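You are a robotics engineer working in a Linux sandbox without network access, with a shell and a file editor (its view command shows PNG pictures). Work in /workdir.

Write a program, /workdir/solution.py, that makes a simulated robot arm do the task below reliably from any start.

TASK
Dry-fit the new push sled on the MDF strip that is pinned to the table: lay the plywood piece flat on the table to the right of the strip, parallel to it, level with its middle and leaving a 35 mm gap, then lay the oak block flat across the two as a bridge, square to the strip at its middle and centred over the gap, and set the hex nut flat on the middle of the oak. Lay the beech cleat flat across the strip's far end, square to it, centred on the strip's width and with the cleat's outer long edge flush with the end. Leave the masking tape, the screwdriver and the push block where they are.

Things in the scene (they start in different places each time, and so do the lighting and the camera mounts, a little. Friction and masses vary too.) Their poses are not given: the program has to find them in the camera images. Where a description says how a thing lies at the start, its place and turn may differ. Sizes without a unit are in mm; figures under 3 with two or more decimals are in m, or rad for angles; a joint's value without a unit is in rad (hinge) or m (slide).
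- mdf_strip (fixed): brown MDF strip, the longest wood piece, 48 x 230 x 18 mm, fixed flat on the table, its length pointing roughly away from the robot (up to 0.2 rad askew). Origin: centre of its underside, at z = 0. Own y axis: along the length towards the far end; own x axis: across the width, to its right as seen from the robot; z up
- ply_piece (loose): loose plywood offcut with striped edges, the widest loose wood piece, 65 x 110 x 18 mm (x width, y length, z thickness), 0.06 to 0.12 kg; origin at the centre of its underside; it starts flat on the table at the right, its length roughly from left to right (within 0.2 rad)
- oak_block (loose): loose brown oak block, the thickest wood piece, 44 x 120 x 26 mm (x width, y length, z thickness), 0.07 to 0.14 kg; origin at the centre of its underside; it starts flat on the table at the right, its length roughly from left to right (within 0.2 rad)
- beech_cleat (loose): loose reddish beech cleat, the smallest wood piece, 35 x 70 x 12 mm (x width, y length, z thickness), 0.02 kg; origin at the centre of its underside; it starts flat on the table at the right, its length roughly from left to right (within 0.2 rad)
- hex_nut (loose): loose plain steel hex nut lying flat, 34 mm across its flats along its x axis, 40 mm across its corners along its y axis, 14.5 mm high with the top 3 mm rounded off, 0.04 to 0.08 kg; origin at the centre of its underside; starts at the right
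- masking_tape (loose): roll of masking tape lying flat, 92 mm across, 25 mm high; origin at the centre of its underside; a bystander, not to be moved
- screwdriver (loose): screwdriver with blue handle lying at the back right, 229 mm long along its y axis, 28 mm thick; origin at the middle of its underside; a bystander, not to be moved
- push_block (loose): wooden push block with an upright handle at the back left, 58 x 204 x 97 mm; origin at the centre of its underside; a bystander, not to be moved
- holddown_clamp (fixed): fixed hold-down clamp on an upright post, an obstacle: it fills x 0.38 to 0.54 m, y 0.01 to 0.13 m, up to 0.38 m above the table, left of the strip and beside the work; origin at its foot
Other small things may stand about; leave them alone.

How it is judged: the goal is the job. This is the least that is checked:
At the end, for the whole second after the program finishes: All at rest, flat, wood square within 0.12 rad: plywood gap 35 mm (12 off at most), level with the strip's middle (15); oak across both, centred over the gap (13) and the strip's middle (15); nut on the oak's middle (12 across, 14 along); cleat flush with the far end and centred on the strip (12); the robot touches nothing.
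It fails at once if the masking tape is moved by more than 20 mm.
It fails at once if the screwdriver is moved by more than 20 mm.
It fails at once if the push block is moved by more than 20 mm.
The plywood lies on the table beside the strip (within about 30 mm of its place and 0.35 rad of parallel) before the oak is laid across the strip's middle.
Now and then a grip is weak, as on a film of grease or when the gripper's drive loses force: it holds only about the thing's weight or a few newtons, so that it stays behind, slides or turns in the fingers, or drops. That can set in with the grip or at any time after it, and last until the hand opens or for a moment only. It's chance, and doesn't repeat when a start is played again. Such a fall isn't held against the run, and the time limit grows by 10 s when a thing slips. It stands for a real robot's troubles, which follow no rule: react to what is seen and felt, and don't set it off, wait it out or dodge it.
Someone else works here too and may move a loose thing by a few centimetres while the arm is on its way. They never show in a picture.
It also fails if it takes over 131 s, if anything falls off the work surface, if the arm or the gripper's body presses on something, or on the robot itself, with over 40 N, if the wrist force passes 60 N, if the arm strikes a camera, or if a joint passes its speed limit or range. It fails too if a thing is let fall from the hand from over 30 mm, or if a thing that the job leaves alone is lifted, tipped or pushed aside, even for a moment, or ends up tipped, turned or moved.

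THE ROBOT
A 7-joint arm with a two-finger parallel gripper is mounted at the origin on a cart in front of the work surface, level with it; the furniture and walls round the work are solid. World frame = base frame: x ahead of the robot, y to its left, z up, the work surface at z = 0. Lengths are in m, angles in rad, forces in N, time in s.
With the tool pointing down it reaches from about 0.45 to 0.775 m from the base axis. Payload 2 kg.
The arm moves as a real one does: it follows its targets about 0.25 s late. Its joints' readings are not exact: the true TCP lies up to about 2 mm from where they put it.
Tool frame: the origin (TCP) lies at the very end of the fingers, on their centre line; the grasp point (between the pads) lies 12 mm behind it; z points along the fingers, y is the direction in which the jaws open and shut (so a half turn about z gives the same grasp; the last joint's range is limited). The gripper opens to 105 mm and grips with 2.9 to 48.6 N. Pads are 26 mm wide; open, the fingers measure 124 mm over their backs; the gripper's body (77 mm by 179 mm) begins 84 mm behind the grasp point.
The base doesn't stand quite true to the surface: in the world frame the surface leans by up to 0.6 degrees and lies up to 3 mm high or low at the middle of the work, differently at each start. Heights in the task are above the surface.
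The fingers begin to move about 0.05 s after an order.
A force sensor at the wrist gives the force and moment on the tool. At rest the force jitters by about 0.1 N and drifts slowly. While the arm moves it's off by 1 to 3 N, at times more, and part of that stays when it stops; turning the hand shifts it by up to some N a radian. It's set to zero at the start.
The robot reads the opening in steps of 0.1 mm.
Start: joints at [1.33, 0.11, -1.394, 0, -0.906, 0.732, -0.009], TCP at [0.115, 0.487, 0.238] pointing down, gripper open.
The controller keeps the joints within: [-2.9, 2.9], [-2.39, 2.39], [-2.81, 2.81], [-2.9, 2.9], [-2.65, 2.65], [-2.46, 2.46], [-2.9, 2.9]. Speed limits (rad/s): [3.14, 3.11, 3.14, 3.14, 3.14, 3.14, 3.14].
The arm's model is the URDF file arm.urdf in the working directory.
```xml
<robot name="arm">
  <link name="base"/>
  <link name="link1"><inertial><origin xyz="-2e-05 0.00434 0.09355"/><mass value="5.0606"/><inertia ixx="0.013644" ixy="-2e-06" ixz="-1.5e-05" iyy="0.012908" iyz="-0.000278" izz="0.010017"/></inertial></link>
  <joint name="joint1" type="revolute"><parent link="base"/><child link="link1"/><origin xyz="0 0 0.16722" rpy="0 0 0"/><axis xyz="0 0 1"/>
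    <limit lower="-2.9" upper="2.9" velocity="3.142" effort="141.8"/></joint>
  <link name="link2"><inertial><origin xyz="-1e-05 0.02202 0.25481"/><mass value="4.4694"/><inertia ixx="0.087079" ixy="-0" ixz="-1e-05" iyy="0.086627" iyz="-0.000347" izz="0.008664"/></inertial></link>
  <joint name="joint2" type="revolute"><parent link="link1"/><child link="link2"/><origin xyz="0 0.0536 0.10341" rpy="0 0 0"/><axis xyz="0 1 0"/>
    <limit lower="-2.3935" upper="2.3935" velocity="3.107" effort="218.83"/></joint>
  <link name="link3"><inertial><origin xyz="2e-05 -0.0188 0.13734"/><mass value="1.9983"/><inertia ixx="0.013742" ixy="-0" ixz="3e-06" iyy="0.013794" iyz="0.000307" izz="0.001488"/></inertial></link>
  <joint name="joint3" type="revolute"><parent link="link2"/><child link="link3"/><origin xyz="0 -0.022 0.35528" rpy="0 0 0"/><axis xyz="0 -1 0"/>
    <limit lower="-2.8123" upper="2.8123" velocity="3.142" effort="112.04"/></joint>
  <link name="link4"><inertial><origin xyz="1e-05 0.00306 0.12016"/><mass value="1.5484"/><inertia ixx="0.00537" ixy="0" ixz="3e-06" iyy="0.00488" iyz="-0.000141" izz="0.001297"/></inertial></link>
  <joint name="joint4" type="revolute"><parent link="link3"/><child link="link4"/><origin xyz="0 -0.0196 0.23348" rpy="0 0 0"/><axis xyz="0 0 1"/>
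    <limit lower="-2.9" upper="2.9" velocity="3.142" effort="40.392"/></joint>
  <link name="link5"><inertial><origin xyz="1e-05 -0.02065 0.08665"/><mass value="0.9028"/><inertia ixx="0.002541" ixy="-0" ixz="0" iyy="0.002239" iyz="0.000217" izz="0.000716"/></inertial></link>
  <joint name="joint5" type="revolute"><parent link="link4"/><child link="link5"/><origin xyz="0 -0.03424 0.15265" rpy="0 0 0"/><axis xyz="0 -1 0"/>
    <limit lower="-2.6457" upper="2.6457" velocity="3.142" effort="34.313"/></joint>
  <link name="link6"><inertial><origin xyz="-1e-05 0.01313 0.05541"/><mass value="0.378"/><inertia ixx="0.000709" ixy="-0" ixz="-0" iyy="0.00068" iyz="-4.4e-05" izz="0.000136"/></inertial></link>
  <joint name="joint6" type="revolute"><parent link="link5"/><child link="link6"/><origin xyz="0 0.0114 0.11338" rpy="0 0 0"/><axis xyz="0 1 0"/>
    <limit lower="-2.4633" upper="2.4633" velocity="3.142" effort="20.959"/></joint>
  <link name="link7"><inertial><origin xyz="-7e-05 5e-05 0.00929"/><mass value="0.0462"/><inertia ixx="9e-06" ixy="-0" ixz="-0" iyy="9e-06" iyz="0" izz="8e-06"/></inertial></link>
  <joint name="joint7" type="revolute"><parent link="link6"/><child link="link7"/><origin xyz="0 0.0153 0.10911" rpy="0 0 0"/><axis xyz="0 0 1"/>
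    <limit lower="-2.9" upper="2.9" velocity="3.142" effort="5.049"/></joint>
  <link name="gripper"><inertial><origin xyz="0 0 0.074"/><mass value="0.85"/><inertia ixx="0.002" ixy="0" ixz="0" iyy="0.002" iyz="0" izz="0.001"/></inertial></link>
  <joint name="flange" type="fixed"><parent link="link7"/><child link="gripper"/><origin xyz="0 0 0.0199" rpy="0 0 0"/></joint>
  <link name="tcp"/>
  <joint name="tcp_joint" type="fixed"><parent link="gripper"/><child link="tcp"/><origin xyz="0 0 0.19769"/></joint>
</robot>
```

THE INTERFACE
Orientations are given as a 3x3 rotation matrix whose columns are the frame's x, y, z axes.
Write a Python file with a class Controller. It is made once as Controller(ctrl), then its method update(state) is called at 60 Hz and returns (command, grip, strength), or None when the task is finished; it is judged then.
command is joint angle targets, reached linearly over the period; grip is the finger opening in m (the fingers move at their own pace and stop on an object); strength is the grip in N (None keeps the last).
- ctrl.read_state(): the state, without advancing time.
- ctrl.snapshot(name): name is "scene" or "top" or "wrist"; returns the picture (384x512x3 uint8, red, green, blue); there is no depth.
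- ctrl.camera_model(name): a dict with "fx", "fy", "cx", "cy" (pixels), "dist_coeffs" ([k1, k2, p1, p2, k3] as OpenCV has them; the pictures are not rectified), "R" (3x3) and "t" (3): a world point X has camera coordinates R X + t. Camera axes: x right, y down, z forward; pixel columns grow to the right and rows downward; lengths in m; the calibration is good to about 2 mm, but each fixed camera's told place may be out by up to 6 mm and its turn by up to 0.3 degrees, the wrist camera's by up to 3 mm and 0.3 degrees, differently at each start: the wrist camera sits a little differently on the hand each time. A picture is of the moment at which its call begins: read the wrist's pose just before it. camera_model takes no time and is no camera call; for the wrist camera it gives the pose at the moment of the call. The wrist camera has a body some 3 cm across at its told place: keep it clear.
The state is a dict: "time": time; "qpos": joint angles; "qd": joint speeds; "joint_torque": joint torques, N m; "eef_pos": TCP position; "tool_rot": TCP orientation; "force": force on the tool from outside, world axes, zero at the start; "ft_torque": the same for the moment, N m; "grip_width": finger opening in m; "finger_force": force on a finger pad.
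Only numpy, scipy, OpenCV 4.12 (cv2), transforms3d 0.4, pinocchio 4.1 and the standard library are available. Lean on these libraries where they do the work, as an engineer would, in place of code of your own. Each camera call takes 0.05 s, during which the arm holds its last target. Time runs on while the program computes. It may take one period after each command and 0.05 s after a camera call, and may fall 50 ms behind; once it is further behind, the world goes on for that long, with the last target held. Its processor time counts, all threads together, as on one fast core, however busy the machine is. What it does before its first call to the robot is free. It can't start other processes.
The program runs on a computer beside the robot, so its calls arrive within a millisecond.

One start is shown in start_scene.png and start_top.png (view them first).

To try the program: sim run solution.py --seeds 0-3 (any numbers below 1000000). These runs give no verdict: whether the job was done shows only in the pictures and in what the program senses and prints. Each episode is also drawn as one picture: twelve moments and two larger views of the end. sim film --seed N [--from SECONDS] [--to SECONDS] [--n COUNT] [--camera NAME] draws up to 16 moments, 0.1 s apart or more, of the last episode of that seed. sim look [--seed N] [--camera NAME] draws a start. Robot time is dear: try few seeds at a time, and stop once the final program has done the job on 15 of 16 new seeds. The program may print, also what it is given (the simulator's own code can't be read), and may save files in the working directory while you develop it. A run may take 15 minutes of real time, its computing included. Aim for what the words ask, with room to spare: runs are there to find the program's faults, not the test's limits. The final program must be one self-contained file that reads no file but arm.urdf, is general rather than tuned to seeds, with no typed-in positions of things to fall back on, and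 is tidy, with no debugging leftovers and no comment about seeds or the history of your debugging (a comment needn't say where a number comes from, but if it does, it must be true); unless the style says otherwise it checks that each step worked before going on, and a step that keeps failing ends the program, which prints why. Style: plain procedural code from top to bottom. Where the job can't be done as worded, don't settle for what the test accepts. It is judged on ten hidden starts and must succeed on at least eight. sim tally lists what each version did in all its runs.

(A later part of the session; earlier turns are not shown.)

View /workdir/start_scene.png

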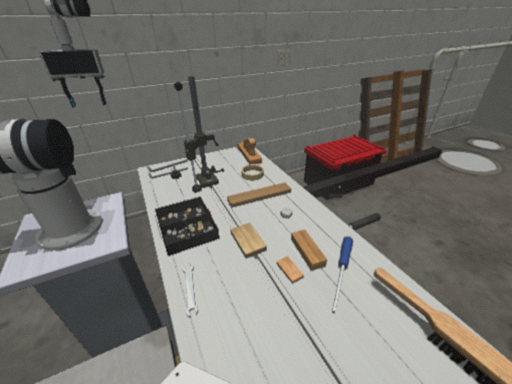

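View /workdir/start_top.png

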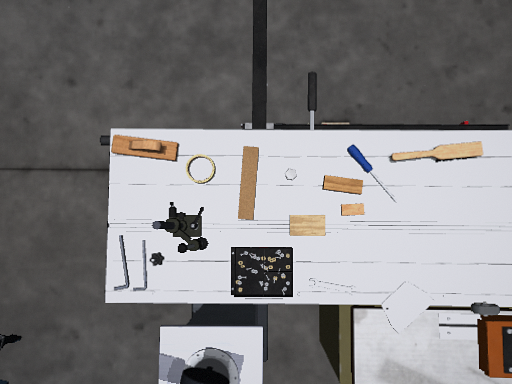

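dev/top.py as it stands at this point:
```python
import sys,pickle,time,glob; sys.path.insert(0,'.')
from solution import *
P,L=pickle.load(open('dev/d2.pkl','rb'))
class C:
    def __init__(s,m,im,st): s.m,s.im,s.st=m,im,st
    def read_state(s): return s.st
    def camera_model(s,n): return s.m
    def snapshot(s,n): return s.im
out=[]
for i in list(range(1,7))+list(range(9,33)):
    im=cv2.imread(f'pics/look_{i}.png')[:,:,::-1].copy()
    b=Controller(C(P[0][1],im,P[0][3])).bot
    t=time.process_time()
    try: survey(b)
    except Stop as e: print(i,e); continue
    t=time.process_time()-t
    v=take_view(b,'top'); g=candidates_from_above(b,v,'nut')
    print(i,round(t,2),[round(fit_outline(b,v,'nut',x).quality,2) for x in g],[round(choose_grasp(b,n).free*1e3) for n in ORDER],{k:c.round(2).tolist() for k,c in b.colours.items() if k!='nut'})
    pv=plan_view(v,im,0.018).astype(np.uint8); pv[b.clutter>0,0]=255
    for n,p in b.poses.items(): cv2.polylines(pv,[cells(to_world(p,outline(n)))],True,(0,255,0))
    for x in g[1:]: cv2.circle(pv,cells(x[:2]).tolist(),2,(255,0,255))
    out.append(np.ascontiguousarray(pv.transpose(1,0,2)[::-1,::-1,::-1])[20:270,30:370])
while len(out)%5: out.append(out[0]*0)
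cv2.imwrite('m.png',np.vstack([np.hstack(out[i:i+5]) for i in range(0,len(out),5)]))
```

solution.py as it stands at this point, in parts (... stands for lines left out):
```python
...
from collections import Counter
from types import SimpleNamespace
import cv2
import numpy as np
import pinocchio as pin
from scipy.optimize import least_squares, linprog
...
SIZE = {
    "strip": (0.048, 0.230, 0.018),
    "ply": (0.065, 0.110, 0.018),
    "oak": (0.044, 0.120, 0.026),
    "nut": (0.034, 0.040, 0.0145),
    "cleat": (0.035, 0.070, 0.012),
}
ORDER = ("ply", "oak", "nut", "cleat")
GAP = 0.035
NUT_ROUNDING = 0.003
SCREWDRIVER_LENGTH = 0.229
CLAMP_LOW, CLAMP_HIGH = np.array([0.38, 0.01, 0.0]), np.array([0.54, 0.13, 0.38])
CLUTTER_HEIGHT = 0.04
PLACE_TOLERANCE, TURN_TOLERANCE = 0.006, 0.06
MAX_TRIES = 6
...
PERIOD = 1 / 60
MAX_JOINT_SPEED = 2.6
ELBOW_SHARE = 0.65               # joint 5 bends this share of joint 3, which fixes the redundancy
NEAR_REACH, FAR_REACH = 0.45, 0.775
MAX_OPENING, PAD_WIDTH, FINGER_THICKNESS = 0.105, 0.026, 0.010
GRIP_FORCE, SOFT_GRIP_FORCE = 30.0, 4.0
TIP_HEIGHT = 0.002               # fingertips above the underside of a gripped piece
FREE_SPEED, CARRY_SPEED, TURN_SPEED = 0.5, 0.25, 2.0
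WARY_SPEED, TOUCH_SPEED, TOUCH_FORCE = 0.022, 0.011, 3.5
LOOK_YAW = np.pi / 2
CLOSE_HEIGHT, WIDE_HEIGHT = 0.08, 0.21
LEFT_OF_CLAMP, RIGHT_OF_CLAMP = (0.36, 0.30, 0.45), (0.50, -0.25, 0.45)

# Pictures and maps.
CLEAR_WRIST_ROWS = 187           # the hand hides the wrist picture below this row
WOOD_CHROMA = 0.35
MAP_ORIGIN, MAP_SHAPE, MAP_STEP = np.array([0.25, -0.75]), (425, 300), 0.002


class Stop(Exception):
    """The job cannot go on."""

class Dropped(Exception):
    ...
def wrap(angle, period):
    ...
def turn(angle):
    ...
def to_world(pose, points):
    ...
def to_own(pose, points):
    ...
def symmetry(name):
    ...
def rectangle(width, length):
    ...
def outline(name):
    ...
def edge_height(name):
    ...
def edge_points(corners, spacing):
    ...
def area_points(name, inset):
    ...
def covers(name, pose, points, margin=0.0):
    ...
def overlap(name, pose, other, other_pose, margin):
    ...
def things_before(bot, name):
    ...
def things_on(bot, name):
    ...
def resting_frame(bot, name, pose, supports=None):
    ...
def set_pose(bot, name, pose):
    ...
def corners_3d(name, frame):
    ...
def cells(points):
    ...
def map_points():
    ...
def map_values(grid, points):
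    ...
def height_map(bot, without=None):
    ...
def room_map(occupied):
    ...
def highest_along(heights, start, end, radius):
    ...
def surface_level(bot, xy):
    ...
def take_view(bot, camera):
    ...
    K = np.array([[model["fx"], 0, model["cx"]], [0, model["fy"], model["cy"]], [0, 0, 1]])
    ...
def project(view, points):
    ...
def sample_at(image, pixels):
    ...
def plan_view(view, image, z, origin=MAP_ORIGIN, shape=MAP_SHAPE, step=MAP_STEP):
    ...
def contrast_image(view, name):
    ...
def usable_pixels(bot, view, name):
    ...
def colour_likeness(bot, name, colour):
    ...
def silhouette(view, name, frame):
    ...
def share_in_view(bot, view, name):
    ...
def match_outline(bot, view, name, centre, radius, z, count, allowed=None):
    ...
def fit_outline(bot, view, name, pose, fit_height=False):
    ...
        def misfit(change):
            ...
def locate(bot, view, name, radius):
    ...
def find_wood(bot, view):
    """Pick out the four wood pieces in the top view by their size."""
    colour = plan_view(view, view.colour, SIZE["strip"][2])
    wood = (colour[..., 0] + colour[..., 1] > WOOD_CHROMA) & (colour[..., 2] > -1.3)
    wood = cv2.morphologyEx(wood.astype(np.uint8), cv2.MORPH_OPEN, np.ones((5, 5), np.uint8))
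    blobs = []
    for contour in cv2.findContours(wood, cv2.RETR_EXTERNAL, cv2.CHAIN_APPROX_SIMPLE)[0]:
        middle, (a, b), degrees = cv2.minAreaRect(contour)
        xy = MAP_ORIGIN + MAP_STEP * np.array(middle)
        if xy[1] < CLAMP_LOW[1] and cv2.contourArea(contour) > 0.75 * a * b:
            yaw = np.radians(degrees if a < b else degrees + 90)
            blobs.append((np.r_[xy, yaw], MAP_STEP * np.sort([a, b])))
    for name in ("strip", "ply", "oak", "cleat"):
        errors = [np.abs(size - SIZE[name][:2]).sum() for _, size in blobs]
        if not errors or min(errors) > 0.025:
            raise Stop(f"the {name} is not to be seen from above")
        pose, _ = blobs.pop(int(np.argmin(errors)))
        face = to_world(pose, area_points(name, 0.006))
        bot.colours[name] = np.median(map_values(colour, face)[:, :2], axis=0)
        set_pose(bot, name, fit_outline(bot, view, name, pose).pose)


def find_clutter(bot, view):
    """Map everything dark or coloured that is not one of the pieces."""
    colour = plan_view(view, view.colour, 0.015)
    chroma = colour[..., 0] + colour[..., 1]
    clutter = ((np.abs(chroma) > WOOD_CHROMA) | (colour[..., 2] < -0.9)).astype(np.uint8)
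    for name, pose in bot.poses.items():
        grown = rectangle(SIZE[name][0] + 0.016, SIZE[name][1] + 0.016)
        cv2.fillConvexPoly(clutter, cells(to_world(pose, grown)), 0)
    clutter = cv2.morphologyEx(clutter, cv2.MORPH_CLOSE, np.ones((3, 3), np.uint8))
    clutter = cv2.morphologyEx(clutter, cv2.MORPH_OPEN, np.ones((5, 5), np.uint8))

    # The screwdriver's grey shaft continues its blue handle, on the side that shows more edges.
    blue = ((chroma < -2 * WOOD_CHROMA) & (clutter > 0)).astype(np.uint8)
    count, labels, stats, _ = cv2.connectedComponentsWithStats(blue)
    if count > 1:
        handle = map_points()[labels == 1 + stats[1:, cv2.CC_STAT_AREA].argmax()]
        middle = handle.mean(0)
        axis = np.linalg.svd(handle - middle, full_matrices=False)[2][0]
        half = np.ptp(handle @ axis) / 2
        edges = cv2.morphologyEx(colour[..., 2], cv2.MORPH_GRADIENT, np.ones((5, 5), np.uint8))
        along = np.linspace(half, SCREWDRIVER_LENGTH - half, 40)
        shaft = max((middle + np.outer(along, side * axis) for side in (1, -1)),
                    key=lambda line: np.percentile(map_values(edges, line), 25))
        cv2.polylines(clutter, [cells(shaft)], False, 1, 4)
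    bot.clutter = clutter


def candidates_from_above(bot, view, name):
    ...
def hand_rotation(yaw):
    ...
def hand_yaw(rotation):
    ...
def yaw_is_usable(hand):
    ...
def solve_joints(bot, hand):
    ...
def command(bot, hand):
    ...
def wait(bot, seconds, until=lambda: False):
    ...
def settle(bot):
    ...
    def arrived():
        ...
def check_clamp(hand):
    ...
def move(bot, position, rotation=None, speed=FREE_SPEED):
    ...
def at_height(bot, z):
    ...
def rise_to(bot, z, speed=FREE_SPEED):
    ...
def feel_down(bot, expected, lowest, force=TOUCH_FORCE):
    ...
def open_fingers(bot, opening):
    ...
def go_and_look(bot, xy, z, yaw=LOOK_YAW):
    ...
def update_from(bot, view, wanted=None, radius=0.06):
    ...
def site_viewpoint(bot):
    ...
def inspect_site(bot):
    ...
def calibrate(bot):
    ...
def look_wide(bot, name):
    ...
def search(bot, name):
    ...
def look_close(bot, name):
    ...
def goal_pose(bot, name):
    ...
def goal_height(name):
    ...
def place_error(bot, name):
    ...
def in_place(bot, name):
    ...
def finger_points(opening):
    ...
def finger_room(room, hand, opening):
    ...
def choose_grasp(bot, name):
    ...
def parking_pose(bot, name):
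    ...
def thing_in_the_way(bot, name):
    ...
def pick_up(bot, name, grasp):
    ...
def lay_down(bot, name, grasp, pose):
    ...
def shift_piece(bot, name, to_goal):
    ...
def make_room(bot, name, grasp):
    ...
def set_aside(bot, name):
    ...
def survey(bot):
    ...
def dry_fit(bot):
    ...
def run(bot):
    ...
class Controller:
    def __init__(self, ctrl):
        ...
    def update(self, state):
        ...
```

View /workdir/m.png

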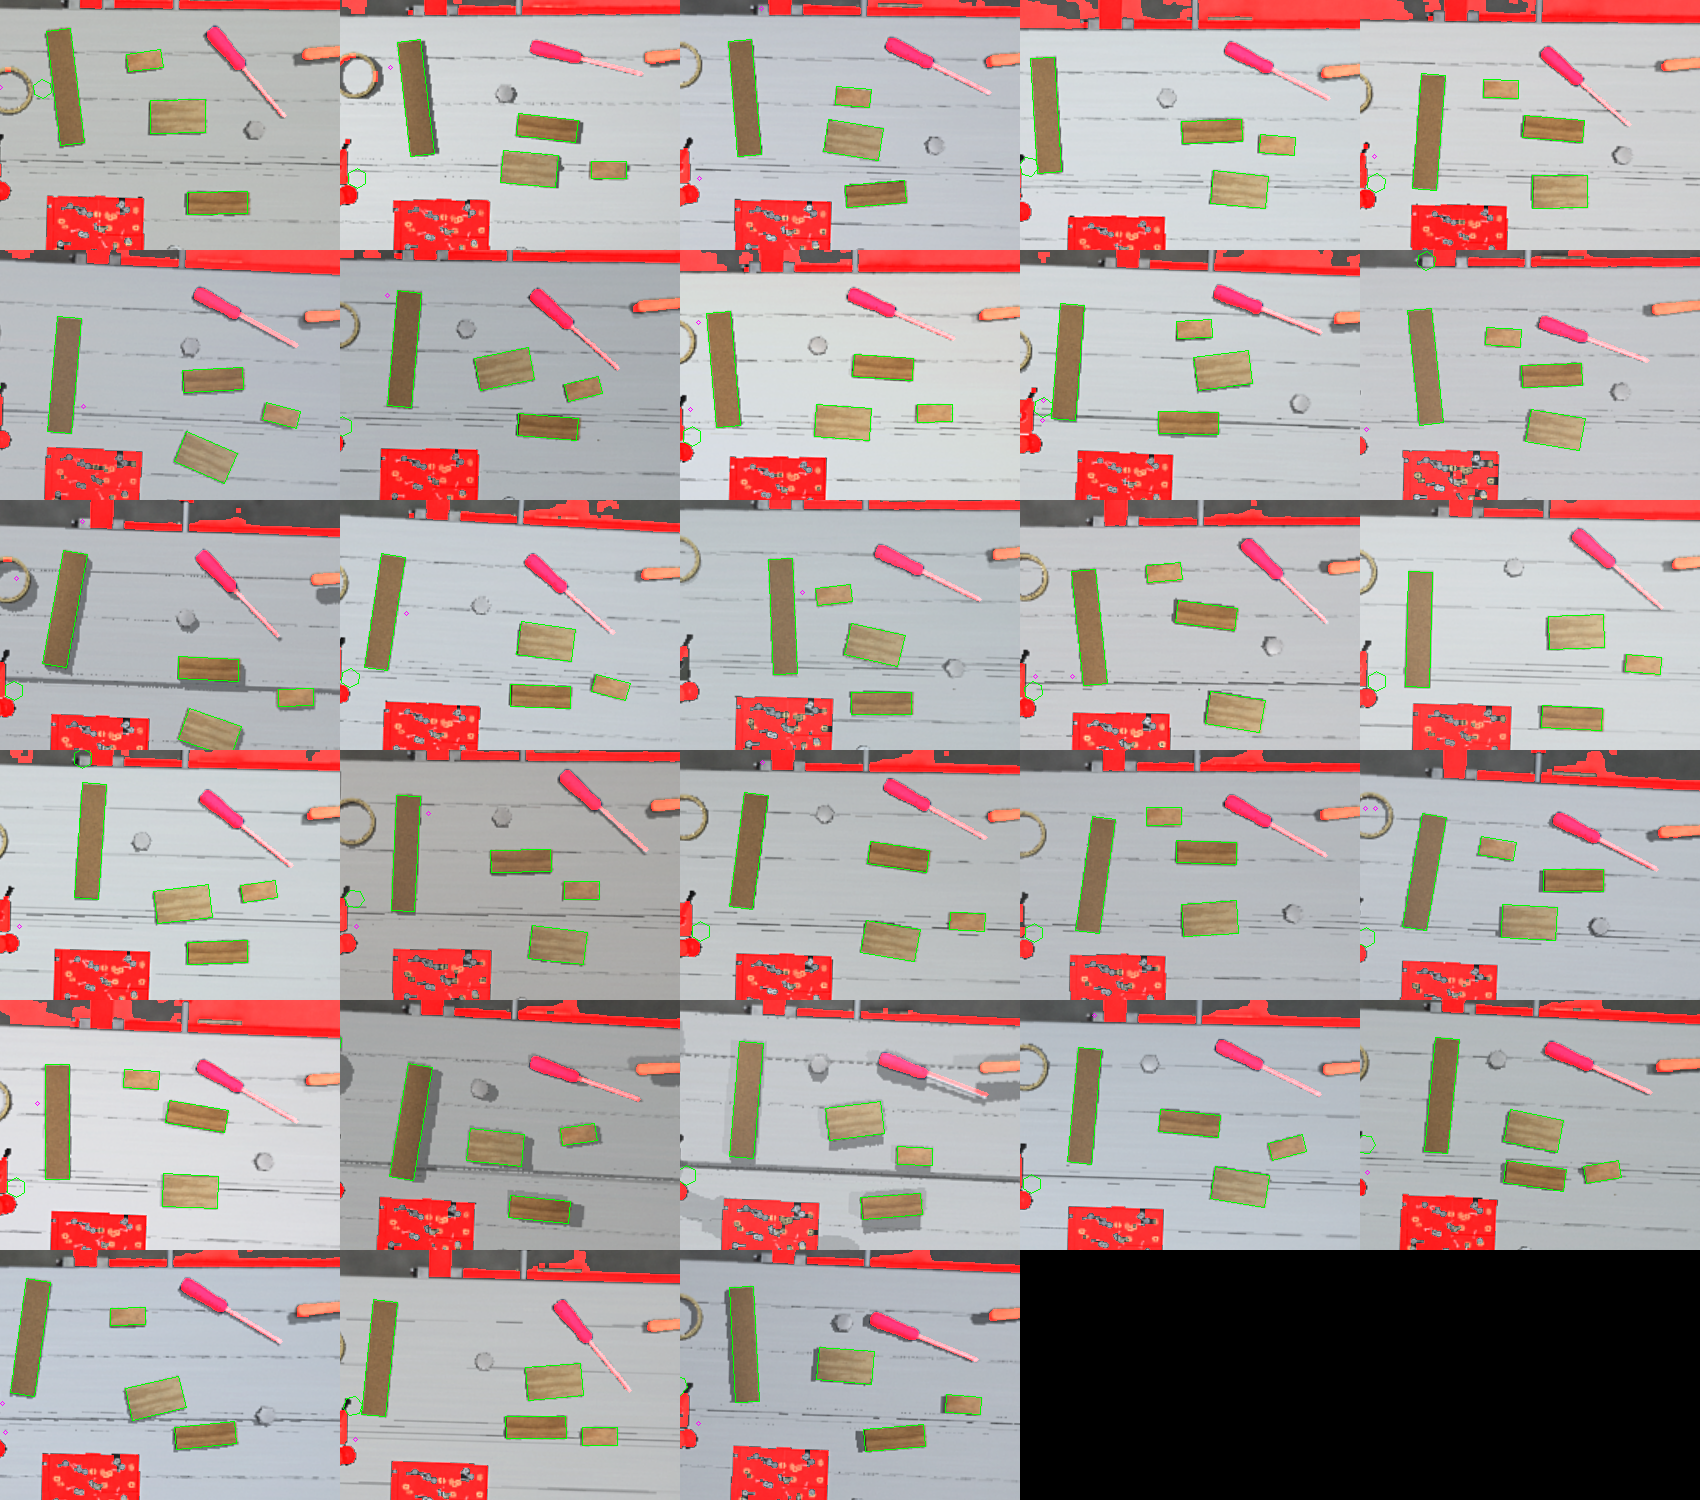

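```bash
cd /workdir; python3 - <<'E'
s=open('solution.py').read()
s=s.replace("WOOD_CHROMA = 0.35","WOOD_CHROMA = 0.22")
s=s.replace("chroma < -2 * WOOD_CHROMA","chroma < -2 * WOOD_CHROMA")
s=s.replace("""            yaw = np.radians(degrees if a < b else degrees + 90)
            blobs.append((np.r_[xy, yaw], MAP_STEP * np.sort([a, b])))""","""            yaw = np.radians(degrees if a < b else degrees + 90)
            blobs.append((np.r_[xy, yaw % np.pi - np.pi], MAP_STEP * np.sort([a, b])))""")
open('solution.py','w').write(s)
s=open('dev/top.py').read()
s=s.replace(",{k:c.round(2).tolist() for k,c in b.colours.items() if k!='nut'}",",b.poses['strip'].round(2)").replace("round(fit_outline(b,v,'nut',x).quality,2)","round(float(fit_outline(b,v,'nut',x).quality),2)")
open('dev/top.py','w').write(s)
E
OMP_NUM_THREADS=1 python3 dev/top.py
```

View /workdir/m.png

```text
1 1.43 [0.89, 0.85, 0.75] [9, 9, 9, 9] [ 0.64 -0.09 -1.45]
2 1.43 [0.76, 0.83, 0.81] [9, 9, 9, 9] [ 0.61 -0.11 -1.45]
3 1.45 [1.0, 0.76, 0.98] [9, 9, 9, 9] [ 0.61 -0.09 -1.49]
4 1.79 [0.88, 0.78, 0.66] [9, 9, 9, 9] [ 0.58 -0.01 -1.51]
5 1.42 [0.94, 0.94, 0.79] [9, 9, 9, 9] [ 0.55 -0.1  -1.65]
6 1.35 [0.98, 0.93, 0.82] [9, 9, 9, 9] [ 0.56 -0.09 -1.66]
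9 1.31 [1.0, 1.0, 0.71] [9, 9, 9, 9] [ 0.61 -0.09 -1.66]
10 1.34 [1.0, 1.0, 1.0] [9, 9, 9, 9] [ 0.57 -0.05 -1.49]
11 1.34 [0.98, 0.98, 0.67] [9, 9, 9, 9] [ 0.59 -0.06 -1.65]
12 1.29 [0.84, 0.79, 0.81] [9, 9, 9, 9] [ 0.58 -0.09 -1.47]
13 1.31 [0.81, 0.79, 0.75] [9, 9, 9, 9] [ 0.59 -0.09 -1.75]
14 1.38 [0.9, 0.97, 0.82] [9, 9, 9, 9] [ 0.58 -0.05 -1.72]
15 1.29 [0.88, 0.76, 0.69] [9, 9, 9, 9] [ 0.58 -0.17 -1.53]
16 1.38 [0.87, 0.85, 0.77] [9, 9, 9, 9] [ 0.55 -0.1  -1.47]
17 1.35 [0.91, 0.92, 0.75] [9, 9, 9, 9] [ 0.55 -0.08 -1.6 ]
18 1.22 [1.0, 0.98, 0.69] [9, 9, 9, 9] [ 0.63 -0.14 -1.64]
19 1.34 [0.88, 0.88, 0.76] [9, 9, 9, 9] [ 0.6  -0.09 -1.62]
20 1.35 [0.97, 1.0, 0.76] [9, 9, 9, 9] [ 0.61 -0.1  -1.71]
21 1.37 [0.81, 0.8, 0.8] [9, 9, 9, 9] [ 0.56 -0.11 -1.71]
22 1.41 [0.85, 0.79, 0.65] [9, 9, 9, 9] [ 0.55 -0.07 -1.56]
23 1.27 [0.82, 0.84, 0.82] [9, 9, 9, 9] [ 0.57 -0.09 -1.75]
24 1.29 [0.98, 0.97, 0.81] [9, 9, 9, 9] [ 0.57 -0.08 -1.57]
25 1.32 [1.0, 0.78, 1.0] [9, 9, 9, 9] [ 0.57 -0.1  -1.74]
26 1.35 [0.97, 0.94, 0.75] [9, 9, 9, 9] [ 0.6  -0.11 -1.6 ]
27 1.32 [0.83, 0.74, 0.91] [9, 9, 9, 9] [ 0.61 -0.09 -1.65]
28 1.4 [0.98, 0.95, 0.79] [9, 9, 9, 9] [ 0.6  -0.09 -1.66]
29 1.37 [0.9, 0.92, 0.52] [9, 9, 9, 9] [ 0.62 -0.12 -1.67]
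30 1.76 [0.89, 0.76, 0.78] [9, 9, 9, 9] [ 0.63 -0.02 -1.72]
31 1.38 [0.87, 0.92, 0.81] [9, 9, 9, 9] [ 0.59 -0.04 -1.67]
32 1.39 [0.9, 0.91, 0.77] [9, 9, 9, 9] [ 0.62 -0.09 -1.52]
```

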